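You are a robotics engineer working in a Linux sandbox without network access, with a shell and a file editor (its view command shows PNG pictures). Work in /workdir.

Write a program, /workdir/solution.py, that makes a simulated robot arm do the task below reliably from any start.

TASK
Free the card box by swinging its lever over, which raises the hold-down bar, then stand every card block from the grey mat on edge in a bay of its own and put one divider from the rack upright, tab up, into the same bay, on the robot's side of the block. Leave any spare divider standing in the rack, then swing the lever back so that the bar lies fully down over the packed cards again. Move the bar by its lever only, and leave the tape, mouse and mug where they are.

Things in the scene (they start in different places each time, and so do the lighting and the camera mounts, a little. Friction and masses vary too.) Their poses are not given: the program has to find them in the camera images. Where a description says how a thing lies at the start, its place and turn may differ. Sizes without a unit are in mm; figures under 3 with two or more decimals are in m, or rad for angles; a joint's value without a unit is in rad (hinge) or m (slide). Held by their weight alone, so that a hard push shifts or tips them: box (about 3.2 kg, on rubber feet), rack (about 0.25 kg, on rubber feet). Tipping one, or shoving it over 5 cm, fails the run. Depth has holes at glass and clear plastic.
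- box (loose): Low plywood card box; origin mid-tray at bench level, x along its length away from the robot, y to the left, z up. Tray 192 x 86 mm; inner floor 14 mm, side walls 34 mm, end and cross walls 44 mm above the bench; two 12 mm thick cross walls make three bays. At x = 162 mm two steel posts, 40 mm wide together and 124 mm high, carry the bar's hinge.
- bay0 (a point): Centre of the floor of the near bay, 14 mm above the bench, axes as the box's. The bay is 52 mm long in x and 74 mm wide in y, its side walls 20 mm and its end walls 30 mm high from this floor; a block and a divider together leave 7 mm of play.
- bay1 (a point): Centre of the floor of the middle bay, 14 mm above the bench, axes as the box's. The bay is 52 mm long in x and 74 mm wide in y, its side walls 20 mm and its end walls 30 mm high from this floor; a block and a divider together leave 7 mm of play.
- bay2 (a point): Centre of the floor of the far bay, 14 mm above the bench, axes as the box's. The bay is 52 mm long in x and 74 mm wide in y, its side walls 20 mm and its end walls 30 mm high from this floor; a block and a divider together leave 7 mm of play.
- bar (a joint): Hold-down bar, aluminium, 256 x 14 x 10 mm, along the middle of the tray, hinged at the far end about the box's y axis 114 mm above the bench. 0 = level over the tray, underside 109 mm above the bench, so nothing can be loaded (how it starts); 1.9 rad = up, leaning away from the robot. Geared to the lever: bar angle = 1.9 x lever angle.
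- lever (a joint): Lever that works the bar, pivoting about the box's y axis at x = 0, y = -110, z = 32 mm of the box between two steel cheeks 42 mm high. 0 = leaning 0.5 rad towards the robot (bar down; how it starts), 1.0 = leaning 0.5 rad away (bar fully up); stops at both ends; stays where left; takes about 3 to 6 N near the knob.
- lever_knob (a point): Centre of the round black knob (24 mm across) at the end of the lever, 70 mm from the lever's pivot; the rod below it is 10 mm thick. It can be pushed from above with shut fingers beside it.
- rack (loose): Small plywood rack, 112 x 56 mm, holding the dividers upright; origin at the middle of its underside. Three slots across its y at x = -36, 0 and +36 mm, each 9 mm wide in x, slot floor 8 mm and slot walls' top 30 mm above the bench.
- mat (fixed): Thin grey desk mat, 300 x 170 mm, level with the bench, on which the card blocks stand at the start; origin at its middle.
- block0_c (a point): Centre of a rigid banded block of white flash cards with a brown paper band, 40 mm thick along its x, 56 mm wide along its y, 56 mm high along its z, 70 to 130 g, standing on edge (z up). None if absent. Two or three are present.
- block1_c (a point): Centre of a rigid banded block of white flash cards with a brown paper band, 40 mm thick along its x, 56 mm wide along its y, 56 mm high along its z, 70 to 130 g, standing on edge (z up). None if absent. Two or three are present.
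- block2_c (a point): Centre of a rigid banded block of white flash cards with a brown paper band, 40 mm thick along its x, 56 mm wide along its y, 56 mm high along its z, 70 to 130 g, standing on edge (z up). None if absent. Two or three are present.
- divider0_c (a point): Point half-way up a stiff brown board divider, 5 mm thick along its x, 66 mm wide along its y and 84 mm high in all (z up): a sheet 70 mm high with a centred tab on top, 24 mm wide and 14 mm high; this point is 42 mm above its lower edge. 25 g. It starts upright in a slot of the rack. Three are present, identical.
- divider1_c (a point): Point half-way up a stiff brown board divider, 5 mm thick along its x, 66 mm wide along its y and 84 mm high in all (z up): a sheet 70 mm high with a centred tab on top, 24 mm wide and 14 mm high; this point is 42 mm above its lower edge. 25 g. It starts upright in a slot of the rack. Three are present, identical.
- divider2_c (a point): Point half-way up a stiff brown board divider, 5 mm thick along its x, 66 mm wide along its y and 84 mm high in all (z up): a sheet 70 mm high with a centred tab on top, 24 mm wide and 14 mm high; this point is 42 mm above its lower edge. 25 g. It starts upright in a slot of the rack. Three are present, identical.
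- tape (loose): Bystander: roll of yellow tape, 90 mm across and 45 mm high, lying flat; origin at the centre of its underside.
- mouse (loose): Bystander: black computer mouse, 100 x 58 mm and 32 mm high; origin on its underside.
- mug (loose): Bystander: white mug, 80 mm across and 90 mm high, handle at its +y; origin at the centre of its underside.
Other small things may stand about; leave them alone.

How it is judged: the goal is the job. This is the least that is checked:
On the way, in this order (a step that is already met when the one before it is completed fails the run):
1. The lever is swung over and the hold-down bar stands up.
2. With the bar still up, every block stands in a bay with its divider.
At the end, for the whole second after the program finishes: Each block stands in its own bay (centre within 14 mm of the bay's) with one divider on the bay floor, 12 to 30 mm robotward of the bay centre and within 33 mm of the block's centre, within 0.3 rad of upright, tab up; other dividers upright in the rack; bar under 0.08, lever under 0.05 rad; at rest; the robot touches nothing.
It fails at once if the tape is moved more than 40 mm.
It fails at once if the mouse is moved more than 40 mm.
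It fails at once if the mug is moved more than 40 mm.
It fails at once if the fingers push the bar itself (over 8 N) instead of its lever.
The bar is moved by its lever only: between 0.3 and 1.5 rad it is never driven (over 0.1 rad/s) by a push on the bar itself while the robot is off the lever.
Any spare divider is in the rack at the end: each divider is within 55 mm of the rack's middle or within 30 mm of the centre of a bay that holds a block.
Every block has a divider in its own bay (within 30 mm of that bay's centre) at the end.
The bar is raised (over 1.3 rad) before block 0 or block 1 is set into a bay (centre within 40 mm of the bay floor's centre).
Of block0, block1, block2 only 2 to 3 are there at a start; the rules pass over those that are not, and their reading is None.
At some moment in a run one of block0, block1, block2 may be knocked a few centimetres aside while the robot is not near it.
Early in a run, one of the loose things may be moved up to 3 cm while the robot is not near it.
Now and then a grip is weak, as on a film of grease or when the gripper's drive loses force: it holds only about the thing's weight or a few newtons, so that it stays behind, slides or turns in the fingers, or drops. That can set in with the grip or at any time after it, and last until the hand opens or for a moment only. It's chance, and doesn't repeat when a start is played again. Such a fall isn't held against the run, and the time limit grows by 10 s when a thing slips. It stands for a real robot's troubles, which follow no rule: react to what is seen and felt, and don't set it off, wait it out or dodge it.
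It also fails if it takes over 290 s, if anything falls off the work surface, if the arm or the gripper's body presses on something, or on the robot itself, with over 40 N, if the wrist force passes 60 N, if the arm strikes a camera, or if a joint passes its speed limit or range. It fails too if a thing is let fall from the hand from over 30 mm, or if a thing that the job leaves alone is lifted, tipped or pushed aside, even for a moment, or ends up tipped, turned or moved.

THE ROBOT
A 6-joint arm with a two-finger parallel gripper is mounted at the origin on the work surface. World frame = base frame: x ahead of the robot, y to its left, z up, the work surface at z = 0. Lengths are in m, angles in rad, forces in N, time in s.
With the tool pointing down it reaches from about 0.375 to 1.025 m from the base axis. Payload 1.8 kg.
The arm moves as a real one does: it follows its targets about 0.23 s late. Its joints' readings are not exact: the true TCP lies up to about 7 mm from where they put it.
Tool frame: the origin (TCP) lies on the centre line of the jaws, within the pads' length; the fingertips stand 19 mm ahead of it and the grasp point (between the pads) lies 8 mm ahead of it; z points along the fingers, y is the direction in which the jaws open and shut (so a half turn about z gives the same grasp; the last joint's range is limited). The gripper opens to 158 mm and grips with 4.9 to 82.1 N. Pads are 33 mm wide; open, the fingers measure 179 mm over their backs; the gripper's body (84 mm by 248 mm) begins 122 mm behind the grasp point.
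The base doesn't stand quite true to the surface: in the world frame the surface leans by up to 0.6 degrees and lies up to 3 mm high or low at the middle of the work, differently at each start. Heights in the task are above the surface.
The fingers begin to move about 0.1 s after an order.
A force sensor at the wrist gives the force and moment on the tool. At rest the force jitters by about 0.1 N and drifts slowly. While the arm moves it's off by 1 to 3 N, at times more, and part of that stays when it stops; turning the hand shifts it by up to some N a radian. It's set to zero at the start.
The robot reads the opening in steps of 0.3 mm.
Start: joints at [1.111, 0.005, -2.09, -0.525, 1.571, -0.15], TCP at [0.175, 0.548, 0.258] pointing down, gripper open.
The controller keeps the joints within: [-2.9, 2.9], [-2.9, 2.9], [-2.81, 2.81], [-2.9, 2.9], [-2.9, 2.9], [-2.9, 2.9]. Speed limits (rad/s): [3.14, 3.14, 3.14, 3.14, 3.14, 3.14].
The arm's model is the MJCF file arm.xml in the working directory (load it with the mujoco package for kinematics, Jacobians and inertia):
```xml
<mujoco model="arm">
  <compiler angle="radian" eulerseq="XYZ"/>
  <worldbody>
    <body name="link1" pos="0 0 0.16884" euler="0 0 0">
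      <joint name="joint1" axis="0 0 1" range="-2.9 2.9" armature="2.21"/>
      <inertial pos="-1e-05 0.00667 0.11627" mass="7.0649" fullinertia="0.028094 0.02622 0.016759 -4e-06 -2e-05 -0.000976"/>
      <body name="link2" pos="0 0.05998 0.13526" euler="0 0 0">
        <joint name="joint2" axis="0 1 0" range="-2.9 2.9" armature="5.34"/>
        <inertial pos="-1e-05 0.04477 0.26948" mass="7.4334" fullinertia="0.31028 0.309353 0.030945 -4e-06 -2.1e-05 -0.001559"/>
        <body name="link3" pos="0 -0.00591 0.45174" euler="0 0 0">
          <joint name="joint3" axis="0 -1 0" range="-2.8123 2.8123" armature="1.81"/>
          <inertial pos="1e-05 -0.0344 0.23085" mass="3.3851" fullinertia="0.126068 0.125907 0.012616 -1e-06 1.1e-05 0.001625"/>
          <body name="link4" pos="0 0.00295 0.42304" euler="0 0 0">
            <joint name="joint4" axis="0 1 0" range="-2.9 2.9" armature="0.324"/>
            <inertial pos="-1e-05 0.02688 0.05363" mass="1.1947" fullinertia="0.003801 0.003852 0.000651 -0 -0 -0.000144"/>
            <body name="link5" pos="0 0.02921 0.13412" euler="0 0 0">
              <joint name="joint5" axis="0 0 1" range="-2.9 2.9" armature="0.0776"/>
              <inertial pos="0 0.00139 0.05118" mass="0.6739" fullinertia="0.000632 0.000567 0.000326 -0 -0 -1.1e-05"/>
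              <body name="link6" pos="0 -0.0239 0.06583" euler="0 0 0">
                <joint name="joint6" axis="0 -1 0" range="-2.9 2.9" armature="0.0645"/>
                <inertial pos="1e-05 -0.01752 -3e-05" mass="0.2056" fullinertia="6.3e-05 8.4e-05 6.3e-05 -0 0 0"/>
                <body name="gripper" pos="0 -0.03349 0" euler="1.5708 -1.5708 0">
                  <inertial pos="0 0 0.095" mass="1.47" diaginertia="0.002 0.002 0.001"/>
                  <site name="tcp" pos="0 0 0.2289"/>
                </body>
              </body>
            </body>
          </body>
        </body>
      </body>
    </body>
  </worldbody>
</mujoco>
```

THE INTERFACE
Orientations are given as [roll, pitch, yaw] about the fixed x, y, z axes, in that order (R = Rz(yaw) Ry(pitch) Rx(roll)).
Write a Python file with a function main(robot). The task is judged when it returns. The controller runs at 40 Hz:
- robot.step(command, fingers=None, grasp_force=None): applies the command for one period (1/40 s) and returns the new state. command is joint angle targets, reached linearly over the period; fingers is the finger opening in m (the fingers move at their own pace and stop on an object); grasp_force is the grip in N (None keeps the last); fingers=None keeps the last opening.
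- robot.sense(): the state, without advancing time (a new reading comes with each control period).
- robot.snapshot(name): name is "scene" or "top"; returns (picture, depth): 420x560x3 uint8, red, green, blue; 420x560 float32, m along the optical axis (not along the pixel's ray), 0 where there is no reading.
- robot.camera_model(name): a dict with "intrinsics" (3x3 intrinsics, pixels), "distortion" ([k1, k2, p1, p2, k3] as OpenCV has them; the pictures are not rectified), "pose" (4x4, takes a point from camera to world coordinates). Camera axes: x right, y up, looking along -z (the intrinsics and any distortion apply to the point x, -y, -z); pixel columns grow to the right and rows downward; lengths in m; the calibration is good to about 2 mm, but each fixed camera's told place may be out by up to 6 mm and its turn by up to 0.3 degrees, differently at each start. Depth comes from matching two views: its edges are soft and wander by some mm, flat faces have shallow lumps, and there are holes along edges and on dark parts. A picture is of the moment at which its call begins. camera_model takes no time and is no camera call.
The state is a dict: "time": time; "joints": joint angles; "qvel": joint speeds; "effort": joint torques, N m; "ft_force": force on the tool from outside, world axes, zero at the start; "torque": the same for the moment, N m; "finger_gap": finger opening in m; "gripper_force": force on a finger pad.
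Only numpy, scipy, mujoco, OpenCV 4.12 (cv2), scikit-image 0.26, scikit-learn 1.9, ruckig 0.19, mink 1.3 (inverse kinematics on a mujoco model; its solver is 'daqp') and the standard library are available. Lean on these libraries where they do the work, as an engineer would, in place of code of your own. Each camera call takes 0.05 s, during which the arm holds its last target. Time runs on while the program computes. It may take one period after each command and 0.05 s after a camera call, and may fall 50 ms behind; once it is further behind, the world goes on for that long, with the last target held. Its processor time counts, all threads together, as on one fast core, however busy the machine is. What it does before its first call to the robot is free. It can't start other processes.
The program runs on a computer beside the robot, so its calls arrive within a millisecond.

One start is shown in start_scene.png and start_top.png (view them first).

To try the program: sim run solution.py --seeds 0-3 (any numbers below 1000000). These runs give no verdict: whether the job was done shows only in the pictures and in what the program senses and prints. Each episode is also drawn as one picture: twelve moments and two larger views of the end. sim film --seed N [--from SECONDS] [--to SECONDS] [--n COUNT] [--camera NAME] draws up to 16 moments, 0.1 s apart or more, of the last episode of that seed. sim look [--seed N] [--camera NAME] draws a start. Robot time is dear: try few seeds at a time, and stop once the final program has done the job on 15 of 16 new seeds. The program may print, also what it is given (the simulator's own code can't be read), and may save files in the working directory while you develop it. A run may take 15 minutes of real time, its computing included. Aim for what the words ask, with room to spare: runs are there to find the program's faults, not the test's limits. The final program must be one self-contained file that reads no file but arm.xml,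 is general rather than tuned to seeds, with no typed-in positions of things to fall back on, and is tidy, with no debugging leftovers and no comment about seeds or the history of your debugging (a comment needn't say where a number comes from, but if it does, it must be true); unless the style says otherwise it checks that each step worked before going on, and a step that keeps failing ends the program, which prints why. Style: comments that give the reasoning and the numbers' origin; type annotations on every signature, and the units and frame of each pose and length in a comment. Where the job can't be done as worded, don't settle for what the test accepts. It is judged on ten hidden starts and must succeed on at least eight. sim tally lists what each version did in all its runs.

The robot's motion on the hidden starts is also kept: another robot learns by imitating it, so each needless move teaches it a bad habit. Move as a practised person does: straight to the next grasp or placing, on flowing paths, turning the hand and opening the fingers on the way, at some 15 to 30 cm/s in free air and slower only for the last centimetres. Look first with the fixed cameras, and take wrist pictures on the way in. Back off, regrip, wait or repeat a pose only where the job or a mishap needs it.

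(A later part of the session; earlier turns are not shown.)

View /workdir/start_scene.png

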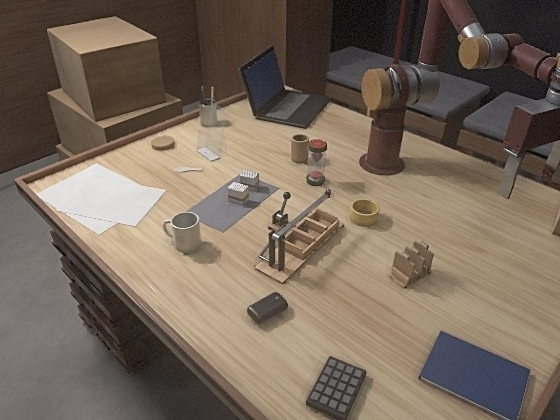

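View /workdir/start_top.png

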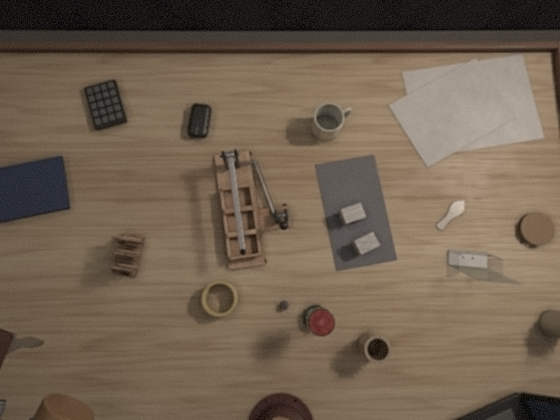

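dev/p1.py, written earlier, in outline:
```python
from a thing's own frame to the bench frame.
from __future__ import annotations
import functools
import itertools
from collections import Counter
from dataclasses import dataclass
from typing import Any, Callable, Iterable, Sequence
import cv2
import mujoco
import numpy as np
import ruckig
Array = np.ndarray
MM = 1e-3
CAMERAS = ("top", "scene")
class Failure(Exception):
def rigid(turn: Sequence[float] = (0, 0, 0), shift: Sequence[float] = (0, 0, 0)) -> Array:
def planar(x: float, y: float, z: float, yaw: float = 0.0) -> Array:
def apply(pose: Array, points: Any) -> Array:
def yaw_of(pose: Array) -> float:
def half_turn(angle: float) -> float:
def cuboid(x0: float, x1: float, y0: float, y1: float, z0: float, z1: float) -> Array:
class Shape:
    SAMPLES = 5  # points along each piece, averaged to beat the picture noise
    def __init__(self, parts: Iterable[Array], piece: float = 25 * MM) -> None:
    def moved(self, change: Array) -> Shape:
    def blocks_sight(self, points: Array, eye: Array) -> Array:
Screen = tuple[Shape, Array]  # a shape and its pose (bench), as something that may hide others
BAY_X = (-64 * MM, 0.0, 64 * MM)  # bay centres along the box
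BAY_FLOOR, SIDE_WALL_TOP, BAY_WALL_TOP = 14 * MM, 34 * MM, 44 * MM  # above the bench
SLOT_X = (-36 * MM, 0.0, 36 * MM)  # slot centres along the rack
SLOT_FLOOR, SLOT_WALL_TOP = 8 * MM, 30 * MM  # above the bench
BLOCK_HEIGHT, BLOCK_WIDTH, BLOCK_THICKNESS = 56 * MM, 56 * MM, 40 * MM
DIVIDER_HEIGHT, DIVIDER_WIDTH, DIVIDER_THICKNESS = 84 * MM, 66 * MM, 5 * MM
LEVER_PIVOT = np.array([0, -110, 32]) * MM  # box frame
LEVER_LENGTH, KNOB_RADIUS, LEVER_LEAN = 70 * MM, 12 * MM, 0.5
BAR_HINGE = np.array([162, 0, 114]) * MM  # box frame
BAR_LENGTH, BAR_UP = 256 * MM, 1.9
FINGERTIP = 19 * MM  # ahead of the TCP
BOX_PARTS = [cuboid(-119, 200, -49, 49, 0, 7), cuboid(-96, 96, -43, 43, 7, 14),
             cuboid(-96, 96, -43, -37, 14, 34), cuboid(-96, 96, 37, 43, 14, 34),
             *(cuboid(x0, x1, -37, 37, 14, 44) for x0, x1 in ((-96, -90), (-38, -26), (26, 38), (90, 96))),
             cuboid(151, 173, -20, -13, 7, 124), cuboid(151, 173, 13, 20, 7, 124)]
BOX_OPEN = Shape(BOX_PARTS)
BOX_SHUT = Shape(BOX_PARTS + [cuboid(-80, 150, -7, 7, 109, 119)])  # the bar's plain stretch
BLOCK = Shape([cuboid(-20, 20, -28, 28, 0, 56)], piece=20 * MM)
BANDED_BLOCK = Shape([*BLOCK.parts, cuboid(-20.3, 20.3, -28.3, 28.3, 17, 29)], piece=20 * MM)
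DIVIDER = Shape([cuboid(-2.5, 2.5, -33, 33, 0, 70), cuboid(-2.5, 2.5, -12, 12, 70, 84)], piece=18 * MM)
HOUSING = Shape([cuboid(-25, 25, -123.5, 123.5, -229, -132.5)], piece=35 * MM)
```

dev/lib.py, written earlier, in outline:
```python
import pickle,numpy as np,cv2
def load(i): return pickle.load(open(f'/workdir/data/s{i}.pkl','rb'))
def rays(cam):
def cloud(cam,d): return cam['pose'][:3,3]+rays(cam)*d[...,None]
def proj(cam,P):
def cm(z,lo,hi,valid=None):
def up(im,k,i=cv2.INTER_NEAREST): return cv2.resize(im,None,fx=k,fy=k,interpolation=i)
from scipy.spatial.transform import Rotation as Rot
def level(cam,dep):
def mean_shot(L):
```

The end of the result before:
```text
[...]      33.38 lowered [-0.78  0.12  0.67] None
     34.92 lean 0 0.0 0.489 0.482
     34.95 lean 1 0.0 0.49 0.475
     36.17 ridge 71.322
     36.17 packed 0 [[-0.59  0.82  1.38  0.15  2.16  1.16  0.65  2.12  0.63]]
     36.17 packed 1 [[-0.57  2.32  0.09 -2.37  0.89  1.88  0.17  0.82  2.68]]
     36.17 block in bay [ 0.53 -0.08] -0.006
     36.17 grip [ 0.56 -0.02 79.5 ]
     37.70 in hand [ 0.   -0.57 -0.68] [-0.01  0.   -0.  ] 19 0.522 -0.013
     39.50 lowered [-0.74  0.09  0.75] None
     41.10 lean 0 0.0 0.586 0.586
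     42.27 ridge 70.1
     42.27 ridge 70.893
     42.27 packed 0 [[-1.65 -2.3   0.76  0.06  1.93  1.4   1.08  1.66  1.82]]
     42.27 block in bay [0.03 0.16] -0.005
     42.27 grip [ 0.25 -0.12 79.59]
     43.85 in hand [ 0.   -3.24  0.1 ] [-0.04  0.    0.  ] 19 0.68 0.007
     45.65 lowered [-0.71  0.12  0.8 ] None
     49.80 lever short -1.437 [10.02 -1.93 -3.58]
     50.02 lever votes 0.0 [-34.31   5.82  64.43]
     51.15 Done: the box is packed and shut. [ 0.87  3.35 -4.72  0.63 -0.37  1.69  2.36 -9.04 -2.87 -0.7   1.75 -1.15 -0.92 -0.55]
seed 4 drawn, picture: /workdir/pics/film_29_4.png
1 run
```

View /workdir/pics/film_29_4.png

```bash
cd /workdir; cat > dev/tr.py <<'E'
import sys,pickle; from p1 import *; from lib import plot
d=pickle.load(open(f'runs/s{sys.argv[1]}/log.pkl','rb'))['log']; K=Kinematics()
if len(sys.argv)>2: d=[x for x in d if float(sys.argv[2])<x[2]['time']<float(sys.argv[3])]
t=np.array([s['time'] for q,f,s in d]); T=np.array([K.forward(s['joints']) for q,f,s in d]); P=T[:,:3,3]; C=np.array([K.forward(q)[:3,3] for q,f,s in d])
F=np.array([s['ft_force'] for q,f,s in d])
cv2.imwrite('pics/a.png',plot([[P[:,0]-.5,P[:,1]],[P[:,2],C[:,2]],[np.linalg.norm(np.gradient(P,t,axis=0),axis=1)],[np.arctan2(T[:,0,1],-T[:,1,1])],list(F.T),[np.array([s['finger_gap']*1e3 for q,f,s in d]),np.array([s['gripper_force'] for q,f,s in d])]],t,H=200,names=['x,y','z','speed','yaw','F','gap,grip']))
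E
python dev/tr.py 4
```

View /workdir/pics/a.png

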